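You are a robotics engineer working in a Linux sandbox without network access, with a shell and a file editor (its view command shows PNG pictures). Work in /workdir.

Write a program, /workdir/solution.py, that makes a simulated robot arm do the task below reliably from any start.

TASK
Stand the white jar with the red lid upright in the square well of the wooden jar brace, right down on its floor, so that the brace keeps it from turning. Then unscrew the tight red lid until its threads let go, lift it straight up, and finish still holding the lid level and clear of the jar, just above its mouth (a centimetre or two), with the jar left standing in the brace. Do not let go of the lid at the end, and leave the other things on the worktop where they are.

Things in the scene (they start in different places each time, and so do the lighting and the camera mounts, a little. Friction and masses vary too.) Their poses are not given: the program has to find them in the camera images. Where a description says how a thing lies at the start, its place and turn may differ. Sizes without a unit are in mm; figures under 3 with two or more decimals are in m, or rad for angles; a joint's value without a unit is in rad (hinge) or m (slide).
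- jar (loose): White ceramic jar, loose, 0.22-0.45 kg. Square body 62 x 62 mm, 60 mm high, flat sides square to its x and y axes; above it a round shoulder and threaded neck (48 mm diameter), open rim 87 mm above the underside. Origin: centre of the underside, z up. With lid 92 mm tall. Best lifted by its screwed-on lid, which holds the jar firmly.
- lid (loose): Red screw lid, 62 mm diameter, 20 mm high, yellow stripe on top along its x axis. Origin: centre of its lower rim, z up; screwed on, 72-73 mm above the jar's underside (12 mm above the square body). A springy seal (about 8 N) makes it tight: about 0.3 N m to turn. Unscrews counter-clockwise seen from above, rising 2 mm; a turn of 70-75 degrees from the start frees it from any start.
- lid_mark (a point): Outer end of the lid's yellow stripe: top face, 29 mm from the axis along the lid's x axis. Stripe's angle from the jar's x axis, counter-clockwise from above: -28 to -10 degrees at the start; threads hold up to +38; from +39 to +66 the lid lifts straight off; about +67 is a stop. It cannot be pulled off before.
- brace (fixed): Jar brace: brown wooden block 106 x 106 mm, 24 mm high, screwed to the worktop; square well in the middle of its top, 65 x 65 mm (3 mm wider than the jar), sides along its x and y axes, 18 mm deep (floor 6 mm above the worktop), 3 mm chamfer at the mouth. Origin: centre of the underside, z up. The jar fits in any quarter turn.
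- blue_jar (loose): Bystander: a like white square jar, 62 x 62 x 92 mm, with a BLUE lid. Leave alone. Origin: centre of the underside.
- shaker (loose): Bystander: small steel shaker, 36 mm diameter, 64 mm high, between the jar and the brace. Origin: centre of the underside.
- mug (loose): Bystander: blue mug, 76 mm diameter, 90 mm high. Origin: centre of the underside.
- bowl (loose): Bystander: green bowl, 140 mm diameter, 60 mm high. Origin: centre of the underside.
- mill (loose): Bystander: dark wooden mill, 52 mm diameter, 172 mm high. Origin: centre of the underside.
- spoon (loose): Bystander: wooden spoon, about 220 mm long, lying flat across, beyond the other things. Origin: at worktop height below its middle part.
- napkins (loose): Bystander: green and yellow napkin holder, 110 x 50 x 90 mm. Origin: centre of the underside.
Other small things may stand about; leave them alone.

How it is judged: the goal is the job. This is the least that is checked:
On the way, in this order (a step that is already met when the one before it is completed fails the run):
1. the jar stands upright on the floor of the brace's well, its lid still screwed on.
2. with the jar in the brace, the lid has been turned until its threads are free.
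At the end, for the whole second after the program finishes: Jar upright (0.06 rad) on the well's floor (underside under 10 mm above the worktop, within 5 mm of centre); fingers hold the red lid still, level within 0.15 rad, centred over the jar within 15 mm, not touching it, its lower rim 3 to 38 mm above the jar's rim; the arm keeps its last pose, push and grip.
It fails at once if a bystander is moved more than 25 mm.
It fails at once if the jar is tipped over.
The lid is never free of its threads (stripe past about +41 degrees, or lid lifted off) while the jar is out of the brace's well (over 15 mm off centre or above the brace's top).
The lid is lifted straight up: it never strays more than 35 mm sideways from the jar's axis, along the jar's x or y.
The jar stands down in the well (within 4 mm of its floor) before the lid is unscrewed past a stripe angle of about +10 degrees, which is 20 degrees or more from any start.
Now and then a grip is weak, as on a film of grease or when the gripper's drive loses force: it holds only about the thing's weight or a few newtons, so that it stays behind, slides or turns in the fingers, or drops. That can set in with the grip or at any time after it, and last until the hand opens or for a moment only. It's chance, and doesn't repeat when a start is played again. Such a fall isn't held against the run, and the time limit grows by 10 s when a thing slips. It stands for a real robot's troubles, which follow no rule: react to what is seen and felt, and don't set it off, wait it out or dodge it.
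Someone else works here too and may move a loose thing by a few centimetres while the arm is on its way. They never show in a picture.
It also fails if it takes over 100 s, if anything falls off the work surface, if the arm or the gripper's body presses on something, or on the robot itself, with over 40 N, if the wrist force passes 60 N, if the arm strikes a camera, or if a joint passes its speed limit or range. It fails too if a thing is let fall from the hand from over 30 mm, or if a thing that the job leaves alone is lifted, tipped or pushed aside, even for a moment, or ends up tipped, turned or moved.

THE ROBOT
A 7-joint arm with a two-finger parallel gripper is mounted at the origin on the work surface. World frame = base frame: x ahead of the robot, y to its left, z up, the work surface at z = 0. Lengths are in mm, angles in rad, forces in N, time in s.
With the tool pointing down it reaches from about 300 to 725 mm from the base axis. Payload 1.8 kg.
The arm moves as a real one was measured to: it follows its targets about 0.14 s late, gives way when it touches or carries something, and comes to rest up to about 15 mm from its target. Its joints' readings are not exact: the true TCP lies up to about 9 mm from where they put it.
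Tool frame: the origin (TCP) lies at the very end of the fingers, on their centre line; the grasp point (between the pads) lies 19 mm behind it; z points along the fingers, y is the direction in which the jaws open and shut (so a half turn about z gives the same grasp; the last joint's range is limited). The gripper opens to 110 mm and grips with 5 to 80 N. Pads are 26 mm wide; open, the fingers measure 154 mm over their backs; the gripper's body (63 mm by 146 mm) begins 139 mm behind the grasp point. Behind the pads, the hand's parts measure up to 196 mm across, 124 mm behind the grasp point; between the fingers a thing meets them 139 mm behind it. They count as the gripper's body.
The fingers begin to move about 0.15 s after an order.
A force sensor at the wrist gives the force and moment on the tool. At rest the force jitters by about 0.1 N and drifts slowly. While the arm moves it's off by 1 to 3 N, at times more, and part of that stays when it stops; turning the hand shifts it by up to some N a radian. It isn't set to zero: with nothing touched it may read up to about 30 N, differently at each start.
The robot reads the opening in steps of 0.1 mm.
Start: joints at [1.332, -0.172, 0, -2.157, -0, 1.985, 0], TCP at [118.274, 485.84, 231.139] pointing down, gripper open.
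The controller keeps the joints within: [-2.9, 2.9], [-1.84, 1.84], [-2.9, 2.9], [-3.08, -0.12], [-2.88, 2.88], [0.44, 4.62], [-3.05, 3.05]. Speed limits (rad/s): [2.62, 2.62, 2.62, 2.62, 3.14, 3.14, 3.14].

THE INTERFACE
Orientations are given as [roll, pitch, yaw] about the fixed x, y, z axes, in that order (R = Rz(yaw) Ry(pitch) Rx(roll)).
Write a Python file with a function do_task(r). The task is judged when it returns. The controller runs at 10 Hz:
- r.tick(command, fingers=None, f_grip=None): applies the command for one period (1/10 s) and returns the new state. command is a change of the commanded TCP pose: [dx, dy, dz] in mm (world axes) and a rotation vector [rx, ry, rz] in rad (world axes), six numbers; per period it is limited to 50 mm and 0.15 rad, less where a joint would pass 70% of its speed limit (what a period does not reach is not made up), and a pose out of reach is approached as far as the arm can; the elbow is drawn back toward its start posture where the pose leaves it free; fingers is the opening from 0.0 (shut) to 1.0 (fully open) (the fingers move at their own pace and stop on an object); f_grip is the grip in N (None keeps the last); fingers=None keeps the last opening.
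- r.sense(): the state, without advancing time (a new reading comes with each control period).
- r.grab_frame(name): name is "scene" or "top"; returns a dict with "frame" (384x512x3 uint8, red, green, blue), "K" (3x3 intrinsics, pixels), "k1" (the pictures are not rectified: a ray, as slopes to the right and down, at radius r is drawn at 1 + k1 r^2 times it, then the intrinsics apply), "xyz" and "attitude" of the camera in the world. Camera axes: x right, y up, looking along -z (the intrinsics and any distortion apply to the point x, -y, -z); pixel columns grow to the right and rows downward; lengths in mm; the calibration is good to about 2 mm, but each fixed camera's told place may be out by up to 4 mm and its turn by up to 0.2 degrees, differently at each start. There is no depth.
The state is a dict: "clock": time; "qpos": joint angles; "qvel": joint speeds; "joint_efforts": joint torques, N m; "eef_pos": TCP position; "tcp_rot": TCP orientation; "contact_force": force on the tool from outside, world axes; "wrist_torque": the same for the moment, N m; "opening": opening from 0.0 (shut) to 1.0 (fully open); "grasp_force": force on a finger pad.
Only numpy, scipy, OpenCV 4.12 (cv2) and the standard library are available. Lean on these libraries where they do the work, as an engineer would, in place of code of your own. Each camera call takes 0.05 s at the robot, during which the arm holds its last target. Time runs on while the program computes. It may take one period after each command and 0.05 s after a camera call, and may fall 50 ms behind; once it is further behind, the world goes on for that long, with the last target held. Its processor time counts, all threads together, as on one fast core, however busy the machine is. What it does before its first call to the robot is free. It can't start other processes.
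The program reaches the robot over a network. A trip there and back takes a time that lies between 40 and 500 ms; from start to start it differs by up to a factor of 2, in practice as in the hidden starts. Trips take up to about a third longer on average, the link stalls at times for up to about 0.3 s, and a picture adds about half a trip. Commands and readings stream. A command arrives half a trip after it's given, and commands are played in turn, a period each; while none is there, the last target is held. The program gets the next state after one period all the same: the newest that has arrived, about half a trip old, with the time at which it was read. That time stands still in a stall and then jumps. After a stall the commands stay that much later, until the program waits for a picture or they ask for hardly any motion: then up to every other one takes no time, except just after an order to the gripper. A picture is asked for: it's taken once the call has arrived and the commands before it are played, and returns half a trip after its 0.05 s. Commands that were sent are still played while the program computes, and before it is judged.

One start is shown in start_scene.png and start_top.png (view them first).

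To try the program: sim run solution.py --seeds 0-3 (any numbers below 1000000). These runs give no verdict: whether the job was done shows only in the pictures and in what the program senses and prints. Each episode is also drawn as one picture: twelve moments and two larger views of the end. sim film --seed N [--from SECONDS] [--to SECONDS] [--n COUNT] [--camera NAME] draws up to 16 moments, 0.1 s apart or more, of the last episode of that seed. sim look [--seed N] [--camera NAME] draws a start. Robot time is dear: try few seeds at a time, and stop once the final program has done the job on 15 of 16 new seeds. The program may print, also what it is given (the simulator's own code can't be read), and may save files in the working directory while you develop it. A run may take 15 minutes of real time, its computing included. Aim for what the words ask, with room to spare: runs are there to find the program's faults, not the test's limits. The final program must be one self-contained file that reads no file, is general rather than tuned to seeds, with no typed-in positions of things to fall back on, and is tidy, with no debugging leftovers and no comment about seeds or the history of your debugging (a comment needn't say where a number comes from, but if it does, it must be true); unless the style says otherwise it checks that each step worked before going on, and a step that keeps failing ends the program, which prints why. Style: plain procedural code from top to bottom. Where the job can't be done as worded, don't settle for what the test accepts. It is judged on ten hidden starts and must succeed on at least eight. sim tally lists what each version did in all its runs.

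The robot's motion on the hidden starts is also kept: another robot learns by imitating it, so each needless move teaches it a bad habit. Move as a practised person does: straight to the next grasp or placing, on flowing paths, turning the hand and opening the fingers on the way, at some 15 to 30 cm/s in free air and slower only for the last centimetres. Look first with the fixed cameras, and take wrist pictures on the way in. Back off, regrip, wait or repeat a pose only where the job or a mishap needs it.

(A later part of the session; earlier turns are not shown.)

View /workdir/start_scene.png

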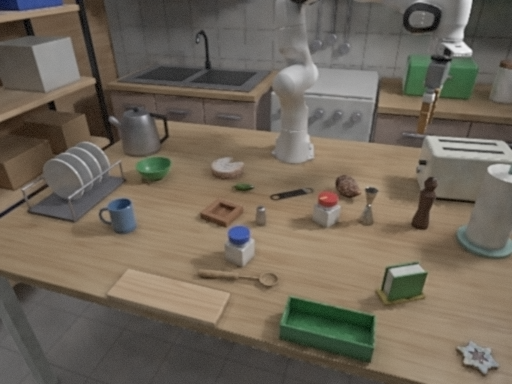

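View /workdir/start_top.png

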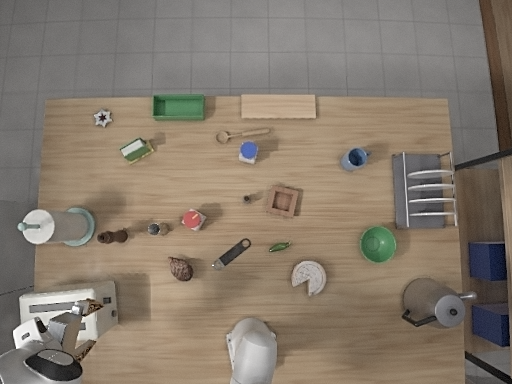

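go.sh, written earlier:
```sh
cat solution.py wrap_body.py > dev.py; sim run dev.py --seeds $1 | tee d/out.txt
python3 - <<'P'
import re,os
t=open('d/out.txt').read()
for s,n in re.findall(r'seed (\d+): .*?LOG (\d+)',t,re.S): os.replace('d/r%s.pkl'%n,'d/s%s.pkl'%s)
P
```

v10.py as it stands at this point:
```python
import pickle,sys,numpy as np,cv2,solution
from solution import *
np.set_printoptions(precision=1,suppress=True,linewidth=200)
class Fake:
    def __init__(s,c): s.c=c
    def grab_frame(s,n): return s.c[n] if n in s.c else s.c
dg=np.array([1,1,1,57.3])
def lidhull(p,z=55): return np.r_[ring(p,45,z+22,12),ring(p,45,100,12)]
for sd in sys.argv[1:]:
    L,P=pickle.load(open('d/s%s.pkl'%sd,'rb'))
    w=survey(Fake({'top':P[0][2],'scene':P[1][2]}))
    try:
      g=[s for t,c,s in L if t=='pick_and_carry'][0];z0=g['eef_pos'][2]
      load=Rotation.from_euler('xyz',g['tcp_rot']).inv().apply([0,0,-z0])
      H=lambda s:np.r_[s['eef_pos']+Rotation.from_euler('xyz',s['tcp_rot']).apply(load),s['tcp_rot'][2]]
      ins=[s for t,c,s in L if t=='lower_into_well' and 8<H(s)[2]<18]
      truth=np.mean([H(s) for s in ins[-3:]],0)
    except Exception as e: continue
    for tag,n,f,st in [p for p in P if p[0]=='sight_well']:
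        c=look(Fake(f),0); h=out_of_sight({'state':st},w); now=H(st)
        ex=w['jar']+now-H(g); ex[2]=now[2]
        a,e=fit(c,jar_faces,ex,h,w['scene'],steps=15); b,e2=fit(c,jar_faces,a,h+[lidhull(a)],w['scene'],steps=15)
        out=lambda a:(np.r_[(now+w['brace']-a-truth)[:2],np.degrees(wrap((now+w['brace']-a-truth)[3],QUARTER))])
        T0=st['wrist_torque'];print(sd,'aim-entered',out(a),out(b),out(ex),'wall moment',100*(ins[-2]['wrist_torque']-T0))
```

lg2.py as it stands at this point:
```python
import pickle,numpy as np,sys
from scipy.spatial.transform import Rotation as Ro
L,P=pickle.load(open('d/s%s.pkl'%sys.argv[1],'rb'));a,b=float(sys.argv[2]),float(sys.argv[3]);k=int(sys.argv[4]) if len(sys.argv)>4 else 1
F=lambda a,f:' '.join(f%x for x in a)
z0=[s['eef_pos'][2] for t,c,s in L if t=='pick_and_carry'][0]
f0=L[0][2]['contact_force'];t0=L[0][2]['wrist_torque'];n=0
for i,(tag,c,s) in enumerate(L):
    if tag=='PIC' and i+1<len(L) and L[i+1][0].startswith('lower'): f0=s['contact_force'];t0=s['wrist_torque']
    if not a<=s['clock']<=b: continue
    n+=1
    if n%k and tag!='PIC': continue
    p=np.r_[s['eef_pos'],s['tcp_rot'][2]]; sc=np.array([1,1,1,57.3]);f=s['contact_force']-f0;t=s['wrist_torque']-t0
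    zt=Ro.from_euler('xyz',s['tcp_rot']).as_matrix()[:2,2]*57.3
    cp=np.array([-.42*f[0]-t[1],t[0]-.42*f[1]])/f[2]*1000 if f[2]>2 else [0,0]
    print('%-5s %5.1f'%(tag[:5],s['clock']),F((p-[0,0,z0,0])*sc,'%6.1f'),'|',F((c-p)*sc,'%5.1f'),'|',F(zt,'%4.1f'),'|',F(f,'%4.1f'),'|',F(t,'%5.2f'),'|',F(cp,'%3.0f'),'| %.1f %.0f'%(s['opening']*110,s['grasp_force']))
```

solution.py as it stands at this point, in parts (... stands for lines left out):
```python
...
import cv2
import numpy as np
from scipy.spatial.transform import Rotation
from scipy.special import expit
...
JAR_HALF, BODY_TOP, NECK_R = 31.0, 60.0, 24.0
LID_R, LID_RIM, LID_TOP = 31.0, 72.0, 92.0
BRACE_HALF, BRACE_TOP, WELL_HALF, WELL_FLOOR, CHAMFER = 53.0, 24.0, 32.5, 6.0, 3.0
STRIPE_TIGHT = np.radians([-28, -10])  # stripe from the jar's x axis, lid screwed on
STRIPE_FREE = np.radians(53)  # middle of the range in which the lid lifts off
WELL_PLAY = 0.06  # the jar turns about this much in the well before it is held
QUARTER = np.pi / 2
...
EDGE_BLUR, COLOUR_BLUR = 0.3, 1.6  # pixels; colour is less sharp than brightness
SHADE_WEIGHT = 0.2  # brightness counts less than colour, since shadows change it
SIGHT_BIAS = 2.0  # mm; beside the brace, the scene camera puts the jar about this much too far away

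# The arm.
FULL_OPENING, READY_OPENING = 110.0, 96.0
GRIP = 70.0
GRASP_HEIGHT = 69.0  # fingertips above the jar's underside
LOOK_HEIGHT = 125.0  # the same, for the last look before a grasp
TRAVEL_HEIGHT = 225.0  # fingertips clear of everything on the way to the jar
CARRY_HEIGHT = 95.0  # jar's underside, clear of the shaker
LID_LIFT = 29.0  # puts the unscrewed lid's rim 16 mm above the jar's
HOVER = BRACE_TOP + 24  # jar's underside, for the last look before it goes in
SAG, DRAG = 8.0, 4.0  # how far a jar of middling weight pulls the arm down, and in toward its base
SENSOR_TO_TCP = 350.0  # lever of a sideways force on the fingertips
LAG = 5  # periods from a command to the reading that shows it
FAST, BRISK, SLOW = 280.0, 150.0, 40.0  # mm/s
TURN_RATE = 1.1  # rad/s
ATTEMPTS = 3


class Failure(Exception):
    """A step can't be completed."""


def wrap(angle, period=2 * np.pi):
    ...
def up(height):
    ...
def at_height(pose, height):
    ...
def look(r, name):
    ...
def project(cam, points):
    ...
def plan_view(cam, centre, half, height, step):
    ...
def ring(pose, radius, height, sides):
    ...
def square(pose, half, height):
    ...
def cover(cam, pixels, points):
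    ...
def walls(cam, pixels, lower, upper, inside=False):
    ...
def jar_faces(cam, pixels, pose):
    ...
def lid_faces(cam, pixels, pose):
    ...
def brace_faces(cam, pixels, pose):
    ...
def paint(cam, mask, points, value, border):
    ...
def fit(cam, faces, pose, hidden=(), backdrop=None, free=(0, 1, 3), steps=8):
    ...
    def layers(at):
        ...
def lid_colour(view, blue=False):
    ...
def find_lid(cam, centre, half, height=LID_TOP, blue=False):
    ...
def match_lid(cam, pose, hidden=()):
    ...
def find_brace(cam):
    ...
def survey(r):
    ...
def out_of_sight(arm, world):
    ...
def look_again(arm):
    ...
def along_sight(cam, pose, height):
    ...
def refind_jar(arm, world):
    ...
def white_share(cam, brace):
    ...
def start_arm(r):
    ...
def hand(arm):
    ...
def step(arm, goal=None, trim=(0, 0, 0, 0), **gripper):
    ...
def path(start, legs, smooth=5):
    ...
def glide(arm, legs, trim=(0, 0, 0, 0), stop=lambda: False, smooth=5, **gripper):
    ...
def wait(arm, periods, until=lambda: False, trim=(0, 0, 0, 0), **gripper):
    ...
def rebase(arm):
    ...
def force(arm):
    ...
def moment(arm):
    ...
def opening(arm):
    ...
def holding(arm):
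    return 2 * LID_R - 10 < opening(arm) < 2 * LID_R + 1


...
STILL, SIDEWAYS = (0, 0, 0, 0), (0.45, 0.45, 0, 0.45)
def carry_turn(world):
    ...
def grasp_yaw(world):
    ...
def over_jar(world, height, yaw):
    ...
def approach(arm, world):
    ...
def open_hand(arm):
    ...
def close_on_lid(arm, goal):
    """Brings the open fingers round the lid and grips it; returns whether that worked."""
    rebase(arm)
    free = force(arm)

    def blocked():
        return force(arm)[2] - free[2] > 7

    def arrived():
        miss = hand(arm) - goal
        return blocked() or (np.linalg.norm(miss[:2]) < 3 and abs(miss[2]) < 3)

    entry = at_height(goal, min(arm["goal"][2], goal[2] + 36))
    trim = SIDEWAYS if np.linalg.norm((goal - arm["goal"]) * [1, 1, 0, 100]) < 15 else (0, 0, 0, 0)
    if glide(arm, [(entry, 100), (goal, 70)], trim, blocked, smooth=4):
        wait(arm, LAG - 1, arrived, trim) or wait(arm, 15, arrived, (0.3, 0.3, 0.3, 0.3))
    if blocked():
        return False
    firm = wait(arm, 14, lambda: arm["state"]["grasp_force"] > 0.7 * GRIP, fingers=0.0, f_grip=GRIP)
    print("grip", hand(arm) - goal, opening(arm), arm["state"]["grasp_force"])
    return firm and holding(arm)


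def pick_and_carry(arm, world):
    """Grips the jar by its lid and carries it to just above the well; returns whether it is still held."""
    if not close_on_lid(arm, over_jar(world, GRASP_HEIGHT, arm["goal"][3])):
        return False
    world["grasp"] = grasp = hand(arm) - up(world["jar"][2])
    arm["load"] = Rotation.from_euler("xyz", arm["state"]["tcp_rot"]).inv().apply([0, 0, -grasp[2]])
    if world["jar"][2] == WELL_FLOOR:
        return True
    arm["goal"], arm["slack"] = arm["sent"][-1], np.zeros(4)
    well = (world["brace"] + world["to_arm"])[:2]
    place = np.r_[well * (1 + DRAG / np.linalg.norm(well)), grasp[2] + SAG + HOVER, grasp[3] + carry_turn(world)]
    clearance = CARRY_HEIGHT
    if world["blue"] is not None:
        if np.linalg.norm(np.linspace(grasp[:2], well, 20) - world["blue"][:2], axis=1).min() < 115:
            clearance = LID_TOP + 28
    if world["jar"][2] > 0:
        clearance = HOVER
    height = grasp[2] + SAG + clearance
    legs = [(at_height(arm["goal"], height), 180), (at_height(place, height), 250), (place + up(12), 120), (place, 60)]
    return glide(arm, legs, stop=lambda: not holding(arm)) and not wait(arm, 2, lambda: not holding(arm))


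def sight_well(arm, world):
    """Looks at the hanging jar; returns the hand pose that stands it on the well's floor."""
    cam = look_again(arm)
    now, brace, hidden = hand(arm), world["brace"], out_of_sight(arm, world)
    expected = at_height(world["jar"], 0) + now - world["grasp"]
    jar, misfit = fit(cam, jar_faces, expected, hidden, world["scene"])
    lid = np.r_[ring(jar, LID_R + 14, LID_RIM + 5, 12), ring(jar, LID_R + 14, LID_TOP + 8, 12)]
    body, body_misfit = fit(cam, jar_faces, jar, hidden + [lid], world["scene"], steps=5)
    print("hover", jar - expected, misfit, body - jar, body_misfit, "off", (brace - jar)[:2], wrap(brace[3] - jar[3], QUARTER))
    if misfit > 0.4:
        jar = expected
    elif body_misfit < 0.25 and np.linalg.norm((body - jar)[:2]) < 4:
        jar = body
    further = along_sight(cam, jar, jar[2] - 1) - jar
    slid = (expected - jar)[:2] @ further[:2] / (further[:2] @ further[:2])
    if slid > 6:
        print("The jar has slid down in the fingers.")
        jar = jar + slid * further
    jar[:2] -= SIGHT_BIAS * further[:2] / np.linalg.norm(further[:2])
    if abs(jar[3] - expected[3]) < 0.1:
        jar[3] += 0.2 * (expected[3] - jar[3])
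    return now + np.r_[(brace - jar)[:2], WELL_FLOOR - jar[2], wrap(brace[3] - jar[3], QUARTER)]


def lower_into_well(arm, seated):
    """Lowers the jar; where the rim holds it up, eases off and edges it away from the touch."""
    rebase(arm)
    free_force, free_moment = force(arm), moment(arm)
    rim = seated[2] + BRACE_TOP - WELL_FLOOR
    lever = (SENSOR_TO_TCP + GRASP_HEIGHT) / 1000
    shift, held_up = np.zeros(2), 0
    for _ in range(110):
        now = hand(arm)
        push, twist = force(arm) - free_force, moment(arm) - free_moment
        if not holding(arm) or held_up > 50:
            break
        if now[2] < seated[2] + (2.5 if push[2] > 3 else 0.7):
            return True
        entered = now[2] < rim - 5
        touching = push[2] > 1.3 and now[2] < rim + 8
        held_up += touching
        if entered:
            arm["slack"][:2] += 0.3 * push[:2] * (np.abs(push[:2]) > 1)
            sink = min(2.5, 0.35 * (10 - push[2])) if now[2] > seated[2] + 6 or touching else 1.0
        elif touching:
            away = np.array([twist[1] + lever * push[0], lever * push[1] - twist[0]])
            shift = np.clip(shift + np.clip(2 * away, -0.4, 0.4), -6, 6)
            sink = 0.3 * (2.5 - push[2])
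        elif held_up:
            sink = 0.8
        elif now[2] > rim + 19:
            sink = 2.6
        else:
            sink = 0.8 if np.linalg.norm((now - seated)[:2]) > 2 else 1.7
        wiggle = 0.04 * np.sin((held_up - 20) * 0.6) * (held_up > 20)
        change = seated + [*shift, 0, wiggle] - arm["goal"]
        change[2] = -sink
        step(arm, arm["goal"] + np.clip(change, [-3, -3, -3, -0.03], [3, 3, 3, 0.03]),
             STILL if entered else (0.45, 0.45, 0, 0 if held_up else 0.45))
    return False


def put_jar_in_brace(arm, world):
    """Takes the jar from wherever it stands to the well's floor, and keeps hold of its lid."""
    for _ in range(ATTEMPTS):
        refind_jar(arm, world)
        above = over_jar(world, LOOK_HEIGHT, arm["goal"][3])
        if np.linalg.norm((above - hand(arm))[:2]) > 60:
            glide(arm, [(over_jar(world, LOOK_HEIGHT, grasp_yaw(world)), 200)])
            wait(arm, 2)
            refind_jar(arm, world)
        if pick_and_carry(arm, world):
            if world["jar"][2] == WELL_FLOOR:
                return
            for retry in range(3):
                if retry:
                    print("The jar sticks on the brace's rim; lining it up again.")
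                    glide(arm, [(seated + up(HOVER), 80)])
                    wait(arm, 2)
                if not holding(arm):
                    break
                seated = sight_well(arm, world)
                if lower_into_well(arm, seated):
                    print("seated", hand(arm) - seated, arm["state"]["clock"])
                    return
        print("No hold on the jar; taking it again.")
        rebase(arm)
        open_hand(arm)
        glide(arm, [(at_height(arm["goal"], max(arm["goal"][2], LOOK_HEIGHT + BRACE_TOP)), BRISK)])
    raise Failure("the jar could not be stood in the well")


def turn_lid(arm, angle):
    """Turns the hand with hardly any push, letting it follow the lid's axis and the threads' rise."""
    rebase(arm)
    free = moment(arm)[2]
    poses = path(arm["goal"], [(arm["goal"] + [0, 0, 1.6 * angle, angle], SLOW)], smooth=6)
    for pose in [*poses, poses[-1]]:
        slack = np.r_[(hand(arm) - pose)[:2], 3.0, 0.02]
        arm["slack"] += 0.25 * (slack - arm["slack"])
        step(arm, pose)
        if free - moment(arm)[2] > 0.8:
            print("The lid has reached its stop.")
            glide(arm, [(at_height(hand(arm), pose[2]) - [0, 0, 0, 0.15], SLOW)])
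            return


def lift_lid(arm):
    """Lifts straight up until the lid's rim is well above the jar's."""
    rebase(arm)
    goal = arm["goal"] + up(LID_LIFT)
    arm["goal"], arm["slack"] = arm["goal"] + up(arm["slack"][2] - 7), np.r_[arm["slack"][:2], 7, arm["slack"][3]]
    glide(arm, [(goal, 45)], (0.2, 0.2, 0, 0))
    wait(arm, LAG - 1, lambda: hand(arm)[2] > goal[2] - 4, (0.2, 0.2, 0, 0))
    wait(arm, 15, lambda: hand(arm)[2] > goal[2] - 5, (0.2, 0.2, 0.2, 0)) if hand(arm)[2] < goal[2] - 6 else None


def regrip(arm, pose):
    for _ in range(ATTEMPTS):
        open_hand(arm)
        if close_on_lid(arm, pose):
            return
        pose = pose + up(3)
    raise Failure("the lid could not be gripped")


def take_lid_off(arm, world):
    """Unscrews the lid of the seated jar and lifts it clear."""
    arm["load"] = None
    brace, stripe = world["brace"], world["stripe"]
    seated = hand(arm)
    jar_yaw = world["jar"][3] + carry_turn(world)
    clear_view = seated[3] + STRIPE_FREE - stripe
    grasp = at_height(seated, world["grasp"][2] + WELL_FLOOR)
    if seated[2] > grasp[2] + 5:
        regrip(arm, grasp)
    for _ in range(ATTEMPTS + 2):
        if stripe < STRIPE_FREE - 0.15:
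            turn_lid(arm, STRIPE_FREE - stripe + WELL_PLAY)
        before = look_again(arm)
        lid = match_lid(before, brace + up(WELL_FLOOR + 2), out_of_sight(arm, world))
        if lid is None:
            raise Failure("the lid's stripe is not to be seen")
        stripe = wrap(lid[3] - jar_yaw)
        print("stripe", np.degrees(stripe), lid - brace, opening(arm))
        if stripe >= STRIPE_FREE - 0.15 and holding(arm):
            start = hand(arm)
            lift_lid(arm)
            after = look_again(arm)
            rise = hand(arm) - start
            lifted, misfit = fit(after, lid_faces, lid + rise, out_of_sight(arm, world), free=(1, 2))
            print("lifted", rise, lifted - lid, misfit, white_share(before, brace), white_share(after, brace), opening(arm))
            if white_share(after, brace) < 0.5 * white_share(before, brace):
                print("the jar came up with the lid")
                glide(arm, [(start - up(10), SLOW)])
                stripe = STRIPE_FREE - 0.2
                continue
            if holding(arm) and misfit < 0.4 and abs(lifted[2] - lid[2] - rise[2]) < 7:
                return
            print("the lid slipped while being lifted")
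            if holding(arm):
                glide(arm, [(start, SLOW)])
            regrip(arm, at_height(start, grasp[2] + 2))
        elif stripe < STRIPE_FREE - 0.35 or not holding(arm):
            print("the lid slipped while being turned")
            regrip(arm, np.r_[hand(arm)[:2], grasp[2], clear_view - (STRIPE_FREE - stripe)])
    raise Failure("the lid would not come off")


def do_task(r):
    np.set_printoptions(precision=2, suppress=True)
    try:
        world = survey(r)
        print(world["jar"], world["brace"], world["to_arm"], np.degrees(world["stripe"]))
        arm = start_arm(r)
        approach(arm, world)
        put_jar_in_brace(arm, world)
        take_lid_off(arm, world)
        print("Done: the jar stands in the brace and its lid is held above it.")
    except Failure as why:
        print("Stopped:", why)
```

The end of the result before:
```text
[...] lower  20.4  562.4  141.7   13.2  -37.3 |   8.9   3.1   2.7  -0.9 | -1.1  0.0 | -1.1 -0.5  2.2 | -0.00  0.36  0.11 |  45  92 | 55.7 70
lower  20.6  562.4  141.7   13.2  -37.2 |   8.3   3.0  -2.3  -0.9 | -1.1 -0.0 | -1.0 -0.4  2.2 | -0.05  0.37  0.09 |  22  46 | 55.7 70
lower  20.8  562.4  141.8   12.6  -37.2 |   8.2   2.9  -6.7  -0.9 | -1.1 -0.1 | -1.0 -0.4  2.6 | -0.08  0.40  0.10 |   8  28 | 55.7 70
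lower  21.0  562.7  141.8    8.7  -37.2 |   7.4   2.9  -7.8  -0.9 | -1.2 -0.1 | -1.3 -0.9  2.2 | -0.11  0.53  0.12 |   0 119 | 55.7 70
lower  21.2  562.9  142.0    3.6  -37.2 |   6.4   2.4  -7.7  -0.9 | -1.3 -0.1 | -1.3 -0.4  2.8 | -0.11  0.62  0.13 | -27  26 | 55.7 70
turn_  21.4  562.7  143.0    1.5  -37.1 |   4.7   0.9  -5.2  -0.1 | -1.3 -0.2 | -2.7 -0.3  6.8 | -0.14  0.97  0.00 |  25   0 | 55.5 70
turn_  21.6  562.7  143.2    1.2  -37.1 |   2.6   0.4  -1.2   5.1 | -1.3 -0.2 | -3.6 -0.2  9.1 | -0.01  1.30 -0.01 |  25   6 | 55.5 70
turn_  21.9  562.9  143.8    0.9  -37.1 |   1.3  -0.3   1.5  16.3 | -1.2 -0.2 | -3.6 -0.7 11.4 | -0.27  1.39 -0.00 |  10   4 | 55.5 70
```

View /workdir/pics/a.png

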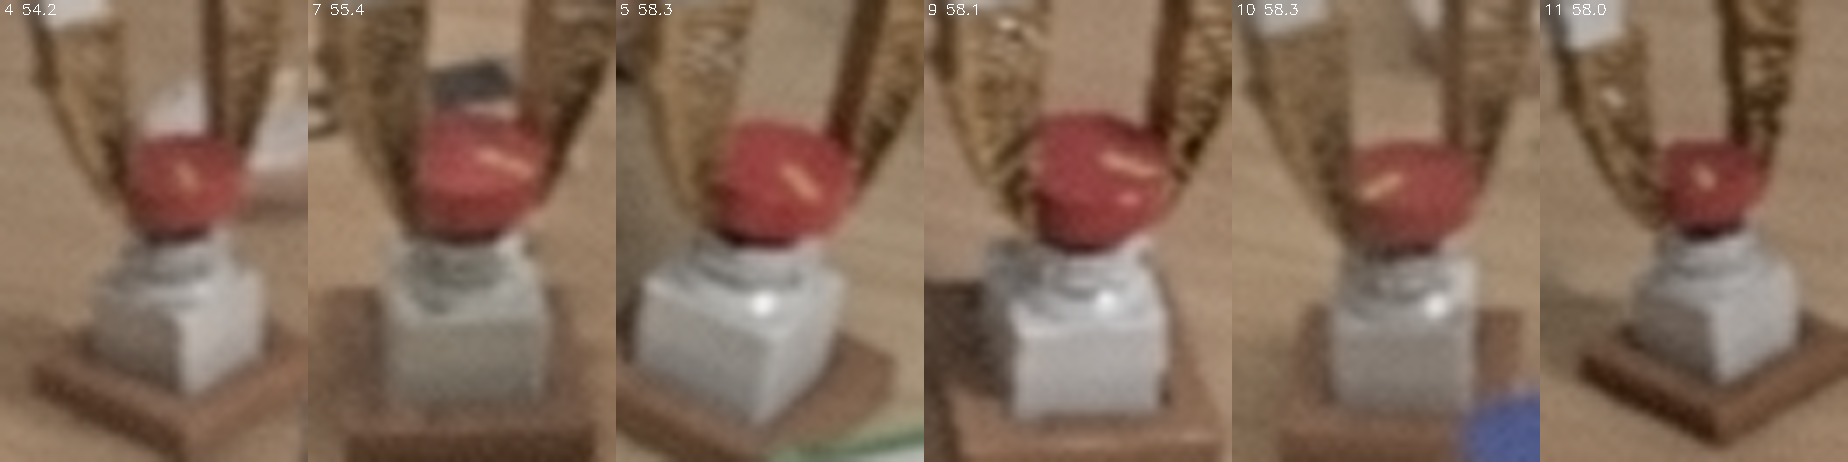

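```bash
cd /workdir; cat > arc.py <<'E'
import pickle,sys,numpy as np
np.set_printoptions(precision=1,suppress=True)
for sd in sys.argv[1:]:
    L,P=pickle.load(open('d/s%s.pkl'%sd,'rb'))
    T=[i for i,l in enumerate(L) if l[0]=='turn_lid']
    if not T: continue
    a=L[T[4]][2]; b=[p[3] for p in P if p[0]=='take_lid_off'][0]
    R=lambda s:np.array([[np.cos(y:=s['tcp_rot'][2]),-np.sin(y)],[np.sin(y),np.cos(y)]])
    d=np.linalg.solve(R(a)-R(b),(b['eef_pos']-a['eef_pos'])[:2])
    print(sd,'lid in tool frame',d,'open %.1f z %.1f'%(b['opening']*110,a['eef_pos'][2]-6),'dF',b['contact_force']-a['contact_force'],'end-start',P[-1][3]['eef_pos']-b['eef_pos'], 'Fend',b['contact_force']-P[-1][3]['contact_force'])
E
python3 arc.py 0 1 2 3 4 5 7 9 10 11
```

```text
0 lid in tool frame [-0.4  1.4] open 57.6 z 69.8 dF [ 0.7  0.1 -1. ] end-start [ 2.  -1.  27.1] Fend [-3.8  0.7 10. ]
1 lid in tool frame [1.3 1.2] open 58.3 z 71.8 dF [ 0.2 -2.4  0.9] end-start [ 1.8 -0.8 26.9] Fend [-2.4 -2.   8.6]
2 lid in tool frame [3.8 1.2] open 57.7 z 71.0 dF [1.4 0.2 0.1] end-start [ 0.6  0.1 27.3] Fend [-2.8  0.5  7.5]
3 lid in tool frame [2.5 0.2] open 58.3 z 68.9 dF [-0.5 -3.1  3.1] end-start [ 3.3 -1.  27.5] Fend [-2.4 -3.1  9.4]
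4 lid in tool frame [6.1 0.8] open 54.3 z 67.8 dF [ 3.3 -3.4 -5.5] end-start [-1.5  2.1 27.2] Fend [ 1.8 -2.4  0. ]
5 lid in tool frame [4.3 0.4] open 58.3 z 66.0 dF [-0.7 -1.4  2. ] end-start [ 3.1  0.9 27. ] Fend [-1.5 -3.6  3.8]
7 lid in tool frame [0.1 0.2] open 55.4 z 65.8 dF [ 1.7 -1.4 -3.4] end-start [ 1.5 -1.2 27. ] Fend [-2.  -2.4  3.8]
9 lid in tool frame [-0.2  0.4] open 58.1 z 66.0 dF [-0.1 -1.3  1.2] end-start [ 2.1 -0.7 26.9] Fend [-2.3 -2.3  4.2]
10 lid in tool frame [ 4.6 -0.1] open 58.3 z 67.6 dF [ 2.2 -2.6 -3.7] end-start [ 0.4  1.6 27.2] Fend [-0.5 -2.   0.5]
11 lid in tool frame [ 2.9 -0. ] open 58.0 z 65.4 dF [ 2.3 -1.5 -3.6] end-start [ 0.  -0.3 27.2] Fend [ 0.  -0.4  0.5]
```

```bash
cd /workdir; python3 - <<'E'
s=open('solution.py').read()
s=s.replace("GRASP_HEIGHT = 69.0","GRASP_HEIGHT = 70.0").replace("ATTEMPTS = 3","ATTEMPTS = 5")
s=s.replace('''    return 2 * LID_R - 10 < opening(arm) < 2 * LID_R + 1
''','''    return 2 * LID_R - 12 < opening(arm) < 2 * LID_R + 1


def firm(arm):
    return holding(arm) and arm["state"]["grasp_force"] > 0.6 * GRIP
''')
a=s.index("    if blocked():\n        return False");b=s.index("def sight_well")
s=s[:a]+'''    if blocked():
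        return False
    for _ in range(ATTEMPTS):
        if wait(arm, 14, lambda: firm(arm) or opening(arm) < LID_R, fingers=0.0, f_grip=GRIP) or not holding(arm):
            break
        print("The grip is weak; gripping again.")
        open_hand(arm)
    print("grip", hand(arm) - goal, opening(arm), arm["state"]["grasp_force"])
    return firm(arm)


def pick_up(arm, world):
    """Grips the standing jar by its lid; returns whether that worked."""
    refind_jar(arm, world)
    if np.linalg.norm((over_jar(world, 0, 0) - hand(arm))[:2]) > 60:
        glide(arm, [(over_jar(world, LOOK_HEIGHT, grasp_yaw(world)), 200)])
        wait(arm, 2)
        refind_jar(arm, world)
    if not close_on_lid(arm, over_jar(world, GRASP_HEIGHT, arm["goal"][3])):
        open_hand(arm)
        glide(arm, [(at_height(arm["goal"], world["jar"][2] + LOOK_HEIGHT), BRISK)])
        return False
    world["grasp"] = hand(arm) - up(world["jar"][2])
    arm["load"] = Rotation.from_euler("xyz", arm["state"]["tcp_rot"]).inv().apply([0, 0, -world["grasp"][2]])
    return True


def carry(arm, world):
    """Carries the jar to just above the well; returns whether it is still held there.

    A grip that weakens before the jar has left its place is answered by setting it down again.
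    """
    start = arm["sent"][-1]
    arm["goal"], arm["slack"] = start, np.zeros(4)
    grasp, well = world["grasp"], (world["brace"] + world["to_arm"])[:2]
    place = np.r_[well * (1 + DRAG / np.linalg.norm(well)), grasp[2] + SAG + HOVER, grasp[3] + carry_turn(world)]
    clearance = CARRY_HEIGHT if world["jar"][2] == 0 else HOVER
    if world["blue"] is not None and world["jar"][2] == 0:
        if np.linalg.norm(np.linspace(grasp[:2], well, 20) - world["blue"][:2], axis=1).min() < 115:
            clearance = LID_TOP + 28
    height = grasp[2] + SAG + clearance

    def slipping():
        return not holding(arm) or (not firm(arm) and np.linalg.norm((arm["goal"] - start)[:2]) < 10)

    legs = [(at_height(start, height), 180), (at_height(place, height), 250), (place + up(12), 120), (place, 60)]
    if glide(arm, legs, stop=slipping) and not wait(arm, 2, lambda: not holding(arm)):
        return True
    if arm["goal"][2] > start[2] + 15 and not wait(arm, LAG + 3, lambda: not holding(arm)):
        glide(arm, [(at_height(start, arm["goal"][2]), 80), (start + up(15), 100), (start, SLOW)])
        wait(arm, LAG)
    return False


'''+s[b:]
a=s.index("def lower_into_well");b=s.index("def lift_lid")
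s=s[:a]+'''def lower_into_well(arm, seated):
    """Lowers the jar, giving way to the chamfer's sideways push and wriggling it if it sticks.

    Returns whether it reached the floor and, if not, a level direction away from what held it up.
    """
    rebase(arm)
    free_force, free_moment = force(arm), moment(arm)
    rim = seated[2] + BRACE_TOP - WELL_FLOOR
    lever = (SENSOR_TO_TCP + GRASP_HEIGHT) / 1000
    away, held_up = np.zeros(2), 0
    for _ in range(90):
        now = hand(arm)
        push, twist = force(arm) - free_force, moment(arm) - free_moment
        if not holding(arm) or held_up > 38:
            break
        if now[2] < seated[2] + (2.5 if push[2] > 3 else 0.7):
            return True, away
        entered = now[2] < rim - 5
        touching = push[2] > 1.5 and now[2] < rim + 8
        held_up += touching
        if touching and held_up < 12:
            away += [twist[1] + lever * push[0], lever * push[1] - twist[0]]
        if held_up or entered:
            arm["slack"][:2] += 0.4 * (push[:2] - np.clip(push[:2], -0.3, 0.3))
            near_floor = now[2] < seated[2] + 6 and not touching
            sink = 1.0 if near_floor else min(2.5 if entered else 1.7, 0.35 * (8 - push[2]))
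        elif now[2] > rim + 19:
            sink = 2.6
        else:
            sink = 0.8 if np.linalg.norm((now - seated)[:2]) > 2 else 1.7
        wriggle = 0.06 * np.sin((held_up - 12) * 0.5) * (held_up > 12 and touching)
        change = seated + [0, 0, 0, wriggle] - arm["goal"]
        change[2] = -sink
        step(arm, arm["goal"] + np.clip(change, [-3, -3, -3, -0.03], [3, 3, 3, 0.03]),
             STILL if held_up or entered else SIDEWAYS)
    return False, away / (np.linalg.norm(away) + 1e-9)


def seat(arm, world):
    """Stands the hanging jar on the well's floor; returns False if it gets away from the fingers."""
    shift = np.zeros(2)
    for _ in range(ATTEMPTS):
        if not holding(arm):
            return False
        seated = sight_well(arm, world)
        done, away = lower_into_well(arm, seated + [*shift, 0, 0])
        print("seated", done, away, hand(arm) - seated, arm["state"]["clock"])
        if done or not holding(arm):
            return done
        print("The jar sticks in the mouth of the well; lining it up again.")
        shift += 2.5 * away
        arm["goal"], arm["slack"] = arm["sent"][-1], np.zeros(4)
        glide(arm, [(seated + [*shift, HOVER - WELL_FLOOR + 2 * SAG, 0], 80)])
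        wait(arm, 3)
    raise Failure("the jar will not go into the well")


def put_jar_in_brace(arm, world):
    """Takes the jar from wherever it stands to the well's floor, and keeps hold of its lid."""
    for _ in range(ATTEMPTS):
        if not pick_up(arm, world):
            print("The fingers missed the lid; looking again.")
        elif world["jar"][2] == WELL_FLOOR or (carry(arm, world) and seat(arm, world)):
            return
        else:
            print("The jar slipped; taking it again.")
            lost = not holding(arm)
            open_hand(arm)
            if lost and arm["goal"][2] < LOOK_HEIGHT + 10:
                glide(arm, [(at_height(arm["goal"], LOOK_HEIGHT + BRACE_TOP), BRISK)])
    raise Failure("the jar could not be kept in the fingers")


def turn_lid(arm, angle):
    """Turns the hand with hardly any push, letting it follow the lid's axis and the threads' rise.

    Returns False, at once, if the grip is felt to weaken.
    """
    rebase(arm)
    free = moment(arm)[2]
    poses = path(arm["goal"], [(arm["goal"] + [0, 0, 1.6 * angle, angle], SLOW)], smooth=6)
    for pose in [*poses, poses[-1]]:
        if not firm(arm):
            return False
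        if free - moment(arm)[2] > 0.8:
            print("The lid has reached its stop.")
            glide(arm, [(at_height(hand(arm), pose[2]) - [0, 0, 0, 0.15], SLOW)])
            break
        slack = np.r_[(hand(arm) - pose)[:2], 3.0, 0.02]
        arm["slack"] += 0.25 * (slack - arm["slack"])
        step(arm, pose)
    return True


'''+s[b:]
a=s.index("def lift_lid");b=s.index("def do_task")
s=s[:a]+'''def lift_lid(arm):
    """Lifts straight up until the lid's rim is well above the jar's; returns whether the grip stayed firm."""
    rebase(arm)
    goal = arm["goal"] + up(LID_LIFT)
    arm["goal"][2] += arm["slack"][2] - SAG
    arm["slack"][2] = SAG
    level = (0.2, 0.2, 0, 0)

    def there():
        return hand(arm)[2] > goal[2] - 5 or not firm(arm)

    if glide(arm, [(goal, 45)], level, lambda: not firm(arm)):
        wait(arm, LAG, there, level) or wait(arm, 15, there, (0.2, 0.2, 0.2, 0))
    return firm(arm)


def regrip(arm, pose):
    """Lets go of the lid of the seated jar and grips it anew at a pose."""
    for _ in range(ATTEMPTS):
        open_hand(arm)
        if close_on_lid(arm, pose):
            return
        glide(arm, [(pose + up(35), BRISK)])
    raise Failure("the lid could not be gripped")


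def unscrew(arm, world, grasp):
    """Turns the lid until the picture shows its stripe where the threads are free.

    Returns that picture and the lid's pose in it.
    """
    jar_yaw = world["jar"][3] + carry_turn(world)
    for _ in range(ATTEMPTS + 2):
        start = hand(arm)[3]
        short = STRIPE_FREE - world["stripe"]
        if short > 0.15 and not turn_lid(arm, short + WELL_PLAY):
            print("The grip weakened while turning; gripping again.")
            world["stripe"] += hand(arm)[3] - start
            regrip(arm, at_height(hand(arm), grasp))
            continue
        cam = look_again(arm)
        lid = match_lid(cam, world["brace"] + up(WELL_FLOOR + 2), out_of_sight(arm, world))
        if lid is None:
            raise Failure("the lid's stripe is not to be seen")
        world["stripe"] = wrap(lid[3] - jar_yaw)
        short = STRIPE_FREE - world["stripe"]
        print("stripe", np.degrees(world["stripe"]), lid - world["brace"], opening(arm))
        if short > 0.35 or not firm(arm):
            print("The lid slipped in the fingers; gripping again.")
            regrip(arm, at_height(hand(arm), grasp) - [0, 0, 0, max(short, 0)])
        elif short <= 0.15:
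            return cam, lid
    raise Failure("the lid would not turn")


def take_lid_off(arm, world):
    """Unscrews the lid of the seated jar and holds it clear above the mouth."""
    arm["load"] = None
    grasp = GRASP_HEIGHT + WELL_FLOOR
    if hand(arm)[2] > grasp + 7:
        print("The lid is only in the fingertips; gripping again.")
        regrip(arm, at_height(hand(arm), grasp))
    for _ in range(ATTEMPTS):
        before, lid = unscrew(arm, world, grasp)
        start = hand(arm)
        kept = lift_lid(arm)
        after = look_again(arm)
        rise = hand(arm) - start
        lifted, misfit = fit(after, lid_faces, lid + rise, out_of_sight(arm, world), free=(1, 2))
        print("lifted", rise, lifted - lid, misfit, white_share(before, world["brace"]), white_share(after, world["brace"]), opening(arm))
        jar_stayed = white_share(after, world["brace"]) > 0.5 * white_share(before, world["brace"])
        if kept and firm(arm) and jar_stayed and misfit < 0.4 and lifted[2] - lid[2] > LID_LIFT - 10:
            return
        print("The lid did not come off cleanly; setting it down again.")
        if holding(arm):
            glide(arm, [(start - up(SAG), SLOW)], (0.2, 0.2, 0, 0))
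            wait(arm, LAG)
        if jar_stayed:
            regrip(arm, at_height(start, grasp + 2))
        else:
            world["stripe"] = STRIPE_FREE - 0.2
    raise Failure("the lid would not come off")


'''+s[b:]
s=s.replace('''    entry = at_height(goal, min(arm["goal"][2], goal[2] + 36))''','''    entry = at_height(goal, min(arm["goal"][2], goal[2] + 40))''')
open('solution.py','w').write(s)
E
sed -i "s/t=='pick_and_carry'\]\[0\]/t=='carry'][int(__import__('os').environ.get('G',0))]/" lg2.py v9.py
python3 - <<'E'
s=open('/workdir/v10.py').read()
s=s.replace("g=[s for t,c,s in L if t=='pick_and_carry'][0]","g=[L[i][2] for i in range(1,len(L)) if L[i][0]=='carry'!=L[i-1][0]][-1]")
open('/workdir/v10.py','w').write(s)
E
bash go.sh 0,5,6,8,9,12,13,14 | grep -v "drawn\|printed\|LOG"
```

```text
seed 0: ran (29.02 s, 0.5 s of it while the program computed)
  peaks (forces smoothed over 0.04 s; joint_speed as a share of its limit): {'wrist_N': 9.62, 'joint_speed': 0.34}
    [429.6  236.79   0.    -0.2 ] [493.27 -62.38   0.     0.23] [3.84 0.47 0.   0.  ] -10.0
    refind [-0.6  -0.42  0.   -0.  ] 0.18153556462472223
    grip [ 2.41  1.79  2.15 -0.  ] 57.622081447963794 69.92711824674188
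    hover [-2.03  0.3   0.    0.01] 0.20184127071953353 [ 0.21  1.9   0.   -0.04] 0.18539578843030963 off [7.19 4.65] -0.0010558448224369243
    seated False [-0.94  0.33] [-4.03  1.81 14.4  -0.02] 15.7833
    The jar sticks in the mouth of the well; lining it up again.
    hover [-2.62 -1.58  0.    0.05] 0.18906652803483073 [0.99 2.93 0.   0.  ] 0.20211758130697843 off [7.19 5.07] -0.10326286861949141
    seated True [-0.42 -1.3 ] [-1.74 -0.99  0.88 -0.03] 23.2083
    stripe 53.76023068491032 [-3.15 -4.32  8.    0.94] 57.622081447963794
    lifted [ 1.15 -0.4  27.83  0.  ] [ 1.15  2.72 26.74  0.  ] 0.20218819888747816 0.8171428571428572 0.6971428571428572 57.622081447963794
    Done: the jar stands in the brace and its lid is held above it.
seed 5: ran (30.32 s, 0.54 s of it while the program computed)
  peaks (forces smoothed over 0.04 s; joint_speed as a share of its limit): {'wrist_N': 7.03, 'joint_speed': 0.35}
    [ 545.76 -251.84    0.      0.03] [530.78 332.68   0.     1.11] [0.92 2.58 0.   0.  ] -19.008400481422722
    refind [-0.33 -0.45  0.    0.01] 0.11626822659332077
    grip [ 2.85 -0.13 -2.8   0.01] 58.31493212669684 70.63268391225179
    hover [ 2.71 -6.63  0.    0.  ] 0.1460831188243423 [ 0.21 -0.07  0.   -0.01] 0.10217254919239967 off [3.62 7.29] -0.009104072411559638
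    seated False [0.59 0.81] [ 2.35  0.36 16.17 -0.05] 19.5167
    The jar sticks in the mouth of the well; lining it up again.
    hover [ 1.36 -6.65  0.    0.05] 0.14747004305019557 [ 0.19 -0.22  0.   -0.  ] 0.09710381993259484 off [-0.    2.99] -0.062337376203864814
    seated True [0. 0.] [ 2.38  3.53 -1.08 -0.  ] 24.6917
    stripe 55.46419771365926 [-0.2  3.5  8.  -0.6] 58.31493212669684
    lifted [ 3.2   0.94 28.17  0.01] [ 3.2   2.23 27.79  0.01] 0.18110692102655296 0.9954128440366973 0.9954128440366973 58.31493212669684
    Done: the jar stands in the brace and its lid is held above it.
seed 6: ran (19.28 s, 0.38 s of it while the program computed)
  peaks (forces smoothed over 0.04 s; joint_speed as a share of its limit): {'wrist_N': 7.58, 'joint_speed': 0.35}
    [458.38 230.41   0.    -0.03] [ 461.38 -142.      0.      1.4 ] [1.24 1.15 0.   0.  ] -25.436517925771952
    refind [-1.   -0.16  0.   -0.02] 0.2019704857606544
    grip [ 1.27  2.72  1.97 -0.  ] 58.08398190045249 69.87518385358044
    hover [0.71 0.06 0.   0.01] 0.16237236875580022 [-1.52 -0.04  0.   -0.02] 0.13553168115027014 off [4.97 4.29] -0.009573039585920373
    seated True [-2.46  0.36] [-2.97  0.49  2.49  0.  ] 13.5417
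    stripe 55.427013661656474 [-4.03 -4.3   8.   -0.6 ] 55.31257918552037
    lifted [ 0.21  0.26 27.59  0.  ] [ 0.21  2.23 26.94  0.  ] 0.1786580791963304 0.3815789473684211 0.39473684210526316 55.31257918552037
    Done: the jar stands in the brace and its lid is held above it.
seed 8: ran (38.58 s, 0.71 s of it while the program computed)
  peaks (forces smoothed over 0.04 s; joint_speed as a share of its limit): {'wrist_N': 7.29, 'joint_speed': 0.34}
    [493.38 203.39   0.     0.27] [ 573.5  -198.11    0.      1.45] [-4.43 -0.61  0.   -0.  ] -25.38563309857354
    refind [-1.09  0.57  0.   -0.01] 0.1578679905656597
    grip [ 1.76  2.67  2.3  -0.  ] 57.96850678733031 70.00584060438996
    hover [-2.26  0.5   0.   -0.05] 0.14085535765898455 [ 0.03  0.27  0.   -0.02] 0.12950171580835015 off [7.22 2.04] 0.05191771126881983
    seated False [0.08 1.  ] [-0.17  3.66 17.1  -0.02] 16.35
    The jar sticks in the mouth of the well; lining it up again.
    hover [-1.97  0.93  0.   -0.04] 0.14177269708793727 [ 0.13  0.39  0.   -0.01] 0.11554314006288781 off [ 1.08 -5.94] -0.03069390792744775
    seated False [-0.84 -0.55] [-0.84  0.41 14.59 -0.04] 24.4833
    The jar sticks in the mouth of the well; lining it up again.
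    hover [-2.77  0.55  0.   -0.03] 0.13942891329000712 [ 0.    0.38  0.   -0.01] 0.11126690151097529 off [ 4.23 -4.14] -0.020057113564629248
    seated True [-2.59 -2.31] [-2.05 -1.54  1.13 -0.02] 32.475
    stripe 53.13412666800425 [-5.96 -1.23  8.   -0.64] 57.96850678733031
    lifted [ 1.48 -2.34 27.98  0.01] [ 1.48 -1.55 27.51  0.01] 0.2008047565087888 0.8603351955307262 0.888268156424581 57.96850678733031
    Done: the jar stands in the brace and its lid is held above it.
seed 9: ran (30.51 s, 0.61 s of it while the program computed)
  peaks (forces smoothed over 0.04 s; joint_speed as a share of its limit): {'wrist_N': 6.37, 'joint_speed': 0.34}
    [ 565.73 -204.81    0.      0.04] [627.74 202.4    0.     0.43] [ 3.34  0.46  0.   -0.  ] -25.431691741706665
    refind [-1.02 -0.68  0.   -0.01] 0.14307904279066758
    grip [ 2.8  -0.64 -3.41  0.  ] 58.19945701357466 70.05995869397168
    hover [ 0.56 -1.56  0.    0.  ] 0.11371278094962843 [ 0.11 -0.09  0.    0.  ] 0.07735940988075522 off [ 2.27 -0.03] -0.007356634048106603
    seated False [0.44 0.9 ] [ 0.7   2.59 15.51 -0.05] 19.3583
    The jar sticks in the mouth of the well; lining it up again.
    hover [ 0.56 -1.8   0.    0.01] 0.10632681997121461 [ 0.53 -0.7   0.    0.02] 0.07567094301735637 off [-0.42  2.06] -0.0032973171814281166
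    seated True [0. 0.] [ 0.23  2.57  0.59 -0.  ] 24.75
    stripe 55.08295213199165 [-2.83  0.18  8.    0.96] 58.08398190045249
    lifted [ 1.94 -0.86 28.01  0.01] [ 1.94  0.37 26.87  0.01] 0.23142368439083394 0.934931506849315 0.9315068493150684 58.08398190045249
    Done: the jar stands in the brace and its lid is held above it.
seed 12: ran (31.01 s, 0.57 s of it while the program computed)
  peaks (forces smoothed over 0.04 s; joint_speed as a share of its limit): {'wrist_N': 6.87, 'joint_speed': 0.35}
    [ 555.87 -222.59    0.     -0.34] [595.07 199.9    0.     1.18] [-4.83  1.52  0.    0.  ] -20.350375690476554
    refind [-0.16  0.01  0.   -0.02] 0.10845789688912758
    grip [ 1.82 -1.01 -1.83  0.  ] 58.19945701357466 69.99742790350865
    hover [ 3.91 -5.24  0.    0.05] 0.10997265424940775 [ 0.02 -0.13  0.   -0.01] 0.07280136233392226 off [0.56 2.92] -0.062051342183011116
    seated False [0.88 0.48] [ 3.3   0.87 15.36 -0.04] 19.625
    The jar sticks in the mouth of the well; lining it up again.
    hover [ 2.66 -5.03  0.    0.09] 0.10695962064407867 [ 0.29 -0.18  0.   -0.  ] 0.07033200760676672 off [-0.66  3.34] -0.05911170591785142
    seated True [0. 0.] [ 1.95  1.98  0.42 -0.01] 24.95
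    stripe 49.251006166926196 [-2.21  2.82  8.   -0.71] 58.19945701357466
    lifted [ 2.35 -0.59 28.02  0.01] [ 2.35  0.39 26.52  0.01] 0.18658614540354562 1.0 1.0 58.19945701357466
    Done: the jar stands in the brace and its lid is held above it.
seed 13: ran (23.67 s, 0.43 s of it while the program computed)
  peaks (forces smoothed over 0.04 s; joint_speed as a share of its limit): {'wrist_N': 7.47, 'joint_speed': 0.35}
    [523.19 -87.77   0.    -0.1 ] [530.79 184.45   0.     1.08] [4.22 1.26 0.   0.  ] -25.830704961410113
    refind [ 0.29 -0.74  0.   -0.03] 0.15192139853486136
    grip [ 1.22  2.14 -2.61 -0.01] 57.85303167420814 69.99917354677336
    hover [ 4.29 -4.53  0.   -0.06] 0.15039721768171538 [ 0.52 -0.33  0.    0.  ] 0.11203891002672618 off [-1.13  3.79] 0.051031027137222296
    seated True [ 1.65 -0.59] [ 4.03 -0.76  0.04  0.03] 17.2583
    stripe 56.917642985002374 [-2.91  0.45  8.   -0.58] 57.85303167420814
    lifted [ 1.74  1.91 27.88  0.01] [ 1.74  2.99 27.1   0.01] 0.19273289438477245 0.8693693693693694 0.8918918918918919 57.85303167420814
    Done: the jar stands in the brace and its lid is held above it.
seed 14: ran (45.86 s, 0.54 s of it while the program computed)
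  peaks (forces smoothed over 0.04 s; joint_speed as a share of its limit): {'wrist_N': 9.45, 'joint_speed': 0.34}
    [ 581.31 -145.32    0.      0.81] [644.41 156.24   0.     0.22] [-0.48  0.23  0.   -0.  ] -18.39504621799754
    refind [-0.15 -0.5   0.    0.01] 0.12331181230855565
    grip [ 1.65 -1.47 -3.94  0.01] 58.19945701357466 69.99835286832422
    hover [ 0.79 -5.56  0.    0.06] 0.12345766214244298 [ 0.   -0.78  0.    0.02] 0.09114748116532154 off [0.9  1.21] -0.06728924242625678
    seated False [-0.99  0.16] [-1.13  1.48 15.49 -0.04] 18.3333
    The jar sticks in the mouth of the well; lining it up again.
    hover [-0.34 -3.94  0.    0.02] 0.12102276837572916 [ 0.04 -0.57  0.    0.01] 0.10527211437838918 off [ 4.94 -0.61] 0.02429247999584716
    seated False [0.9  0.45] [ 0.06 -1.43 16.3  -0.01] 26.425
    The jar sticks in the mouth of the well; lining it up again.
    hover [-0.09 -3.15  0.    0.01] 0.12823864705084412 [ 0.06 -0.89  0.    0.02] 0.10295714785665816 off [ 0.92 -0.01] 0.0021334880695519365
    seated False [ 0.96 -0.27] [ 1.87 -0.58 16.12 -0.04] 34.4833
    The jar sticks in the mouth of the well; lining it up again.
    hover [-0.45 -3.36  0.    0.02] 0.125230939025057 [ 0.09 -1.58  0.    0.04] 0.10514106585367786 off [-0.66  0.2 ] -0.015303473799640699
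    seated True [0. 0.] [ 1.54  0.98  1.95 -0.  ] 39.9667
    stripe 56.71791994082438 [-1.57  0.56  8.    0.99] 58.19945701357466
    lifted [ 2.73  0.5  27.95  0.01] [ 2.73  2.29 27.53  0.01] 0.18943378211435621 1.0 1.0 58.19945701357466
    Done: the jar stands in the brace and its lid is held above it.
8 run
```

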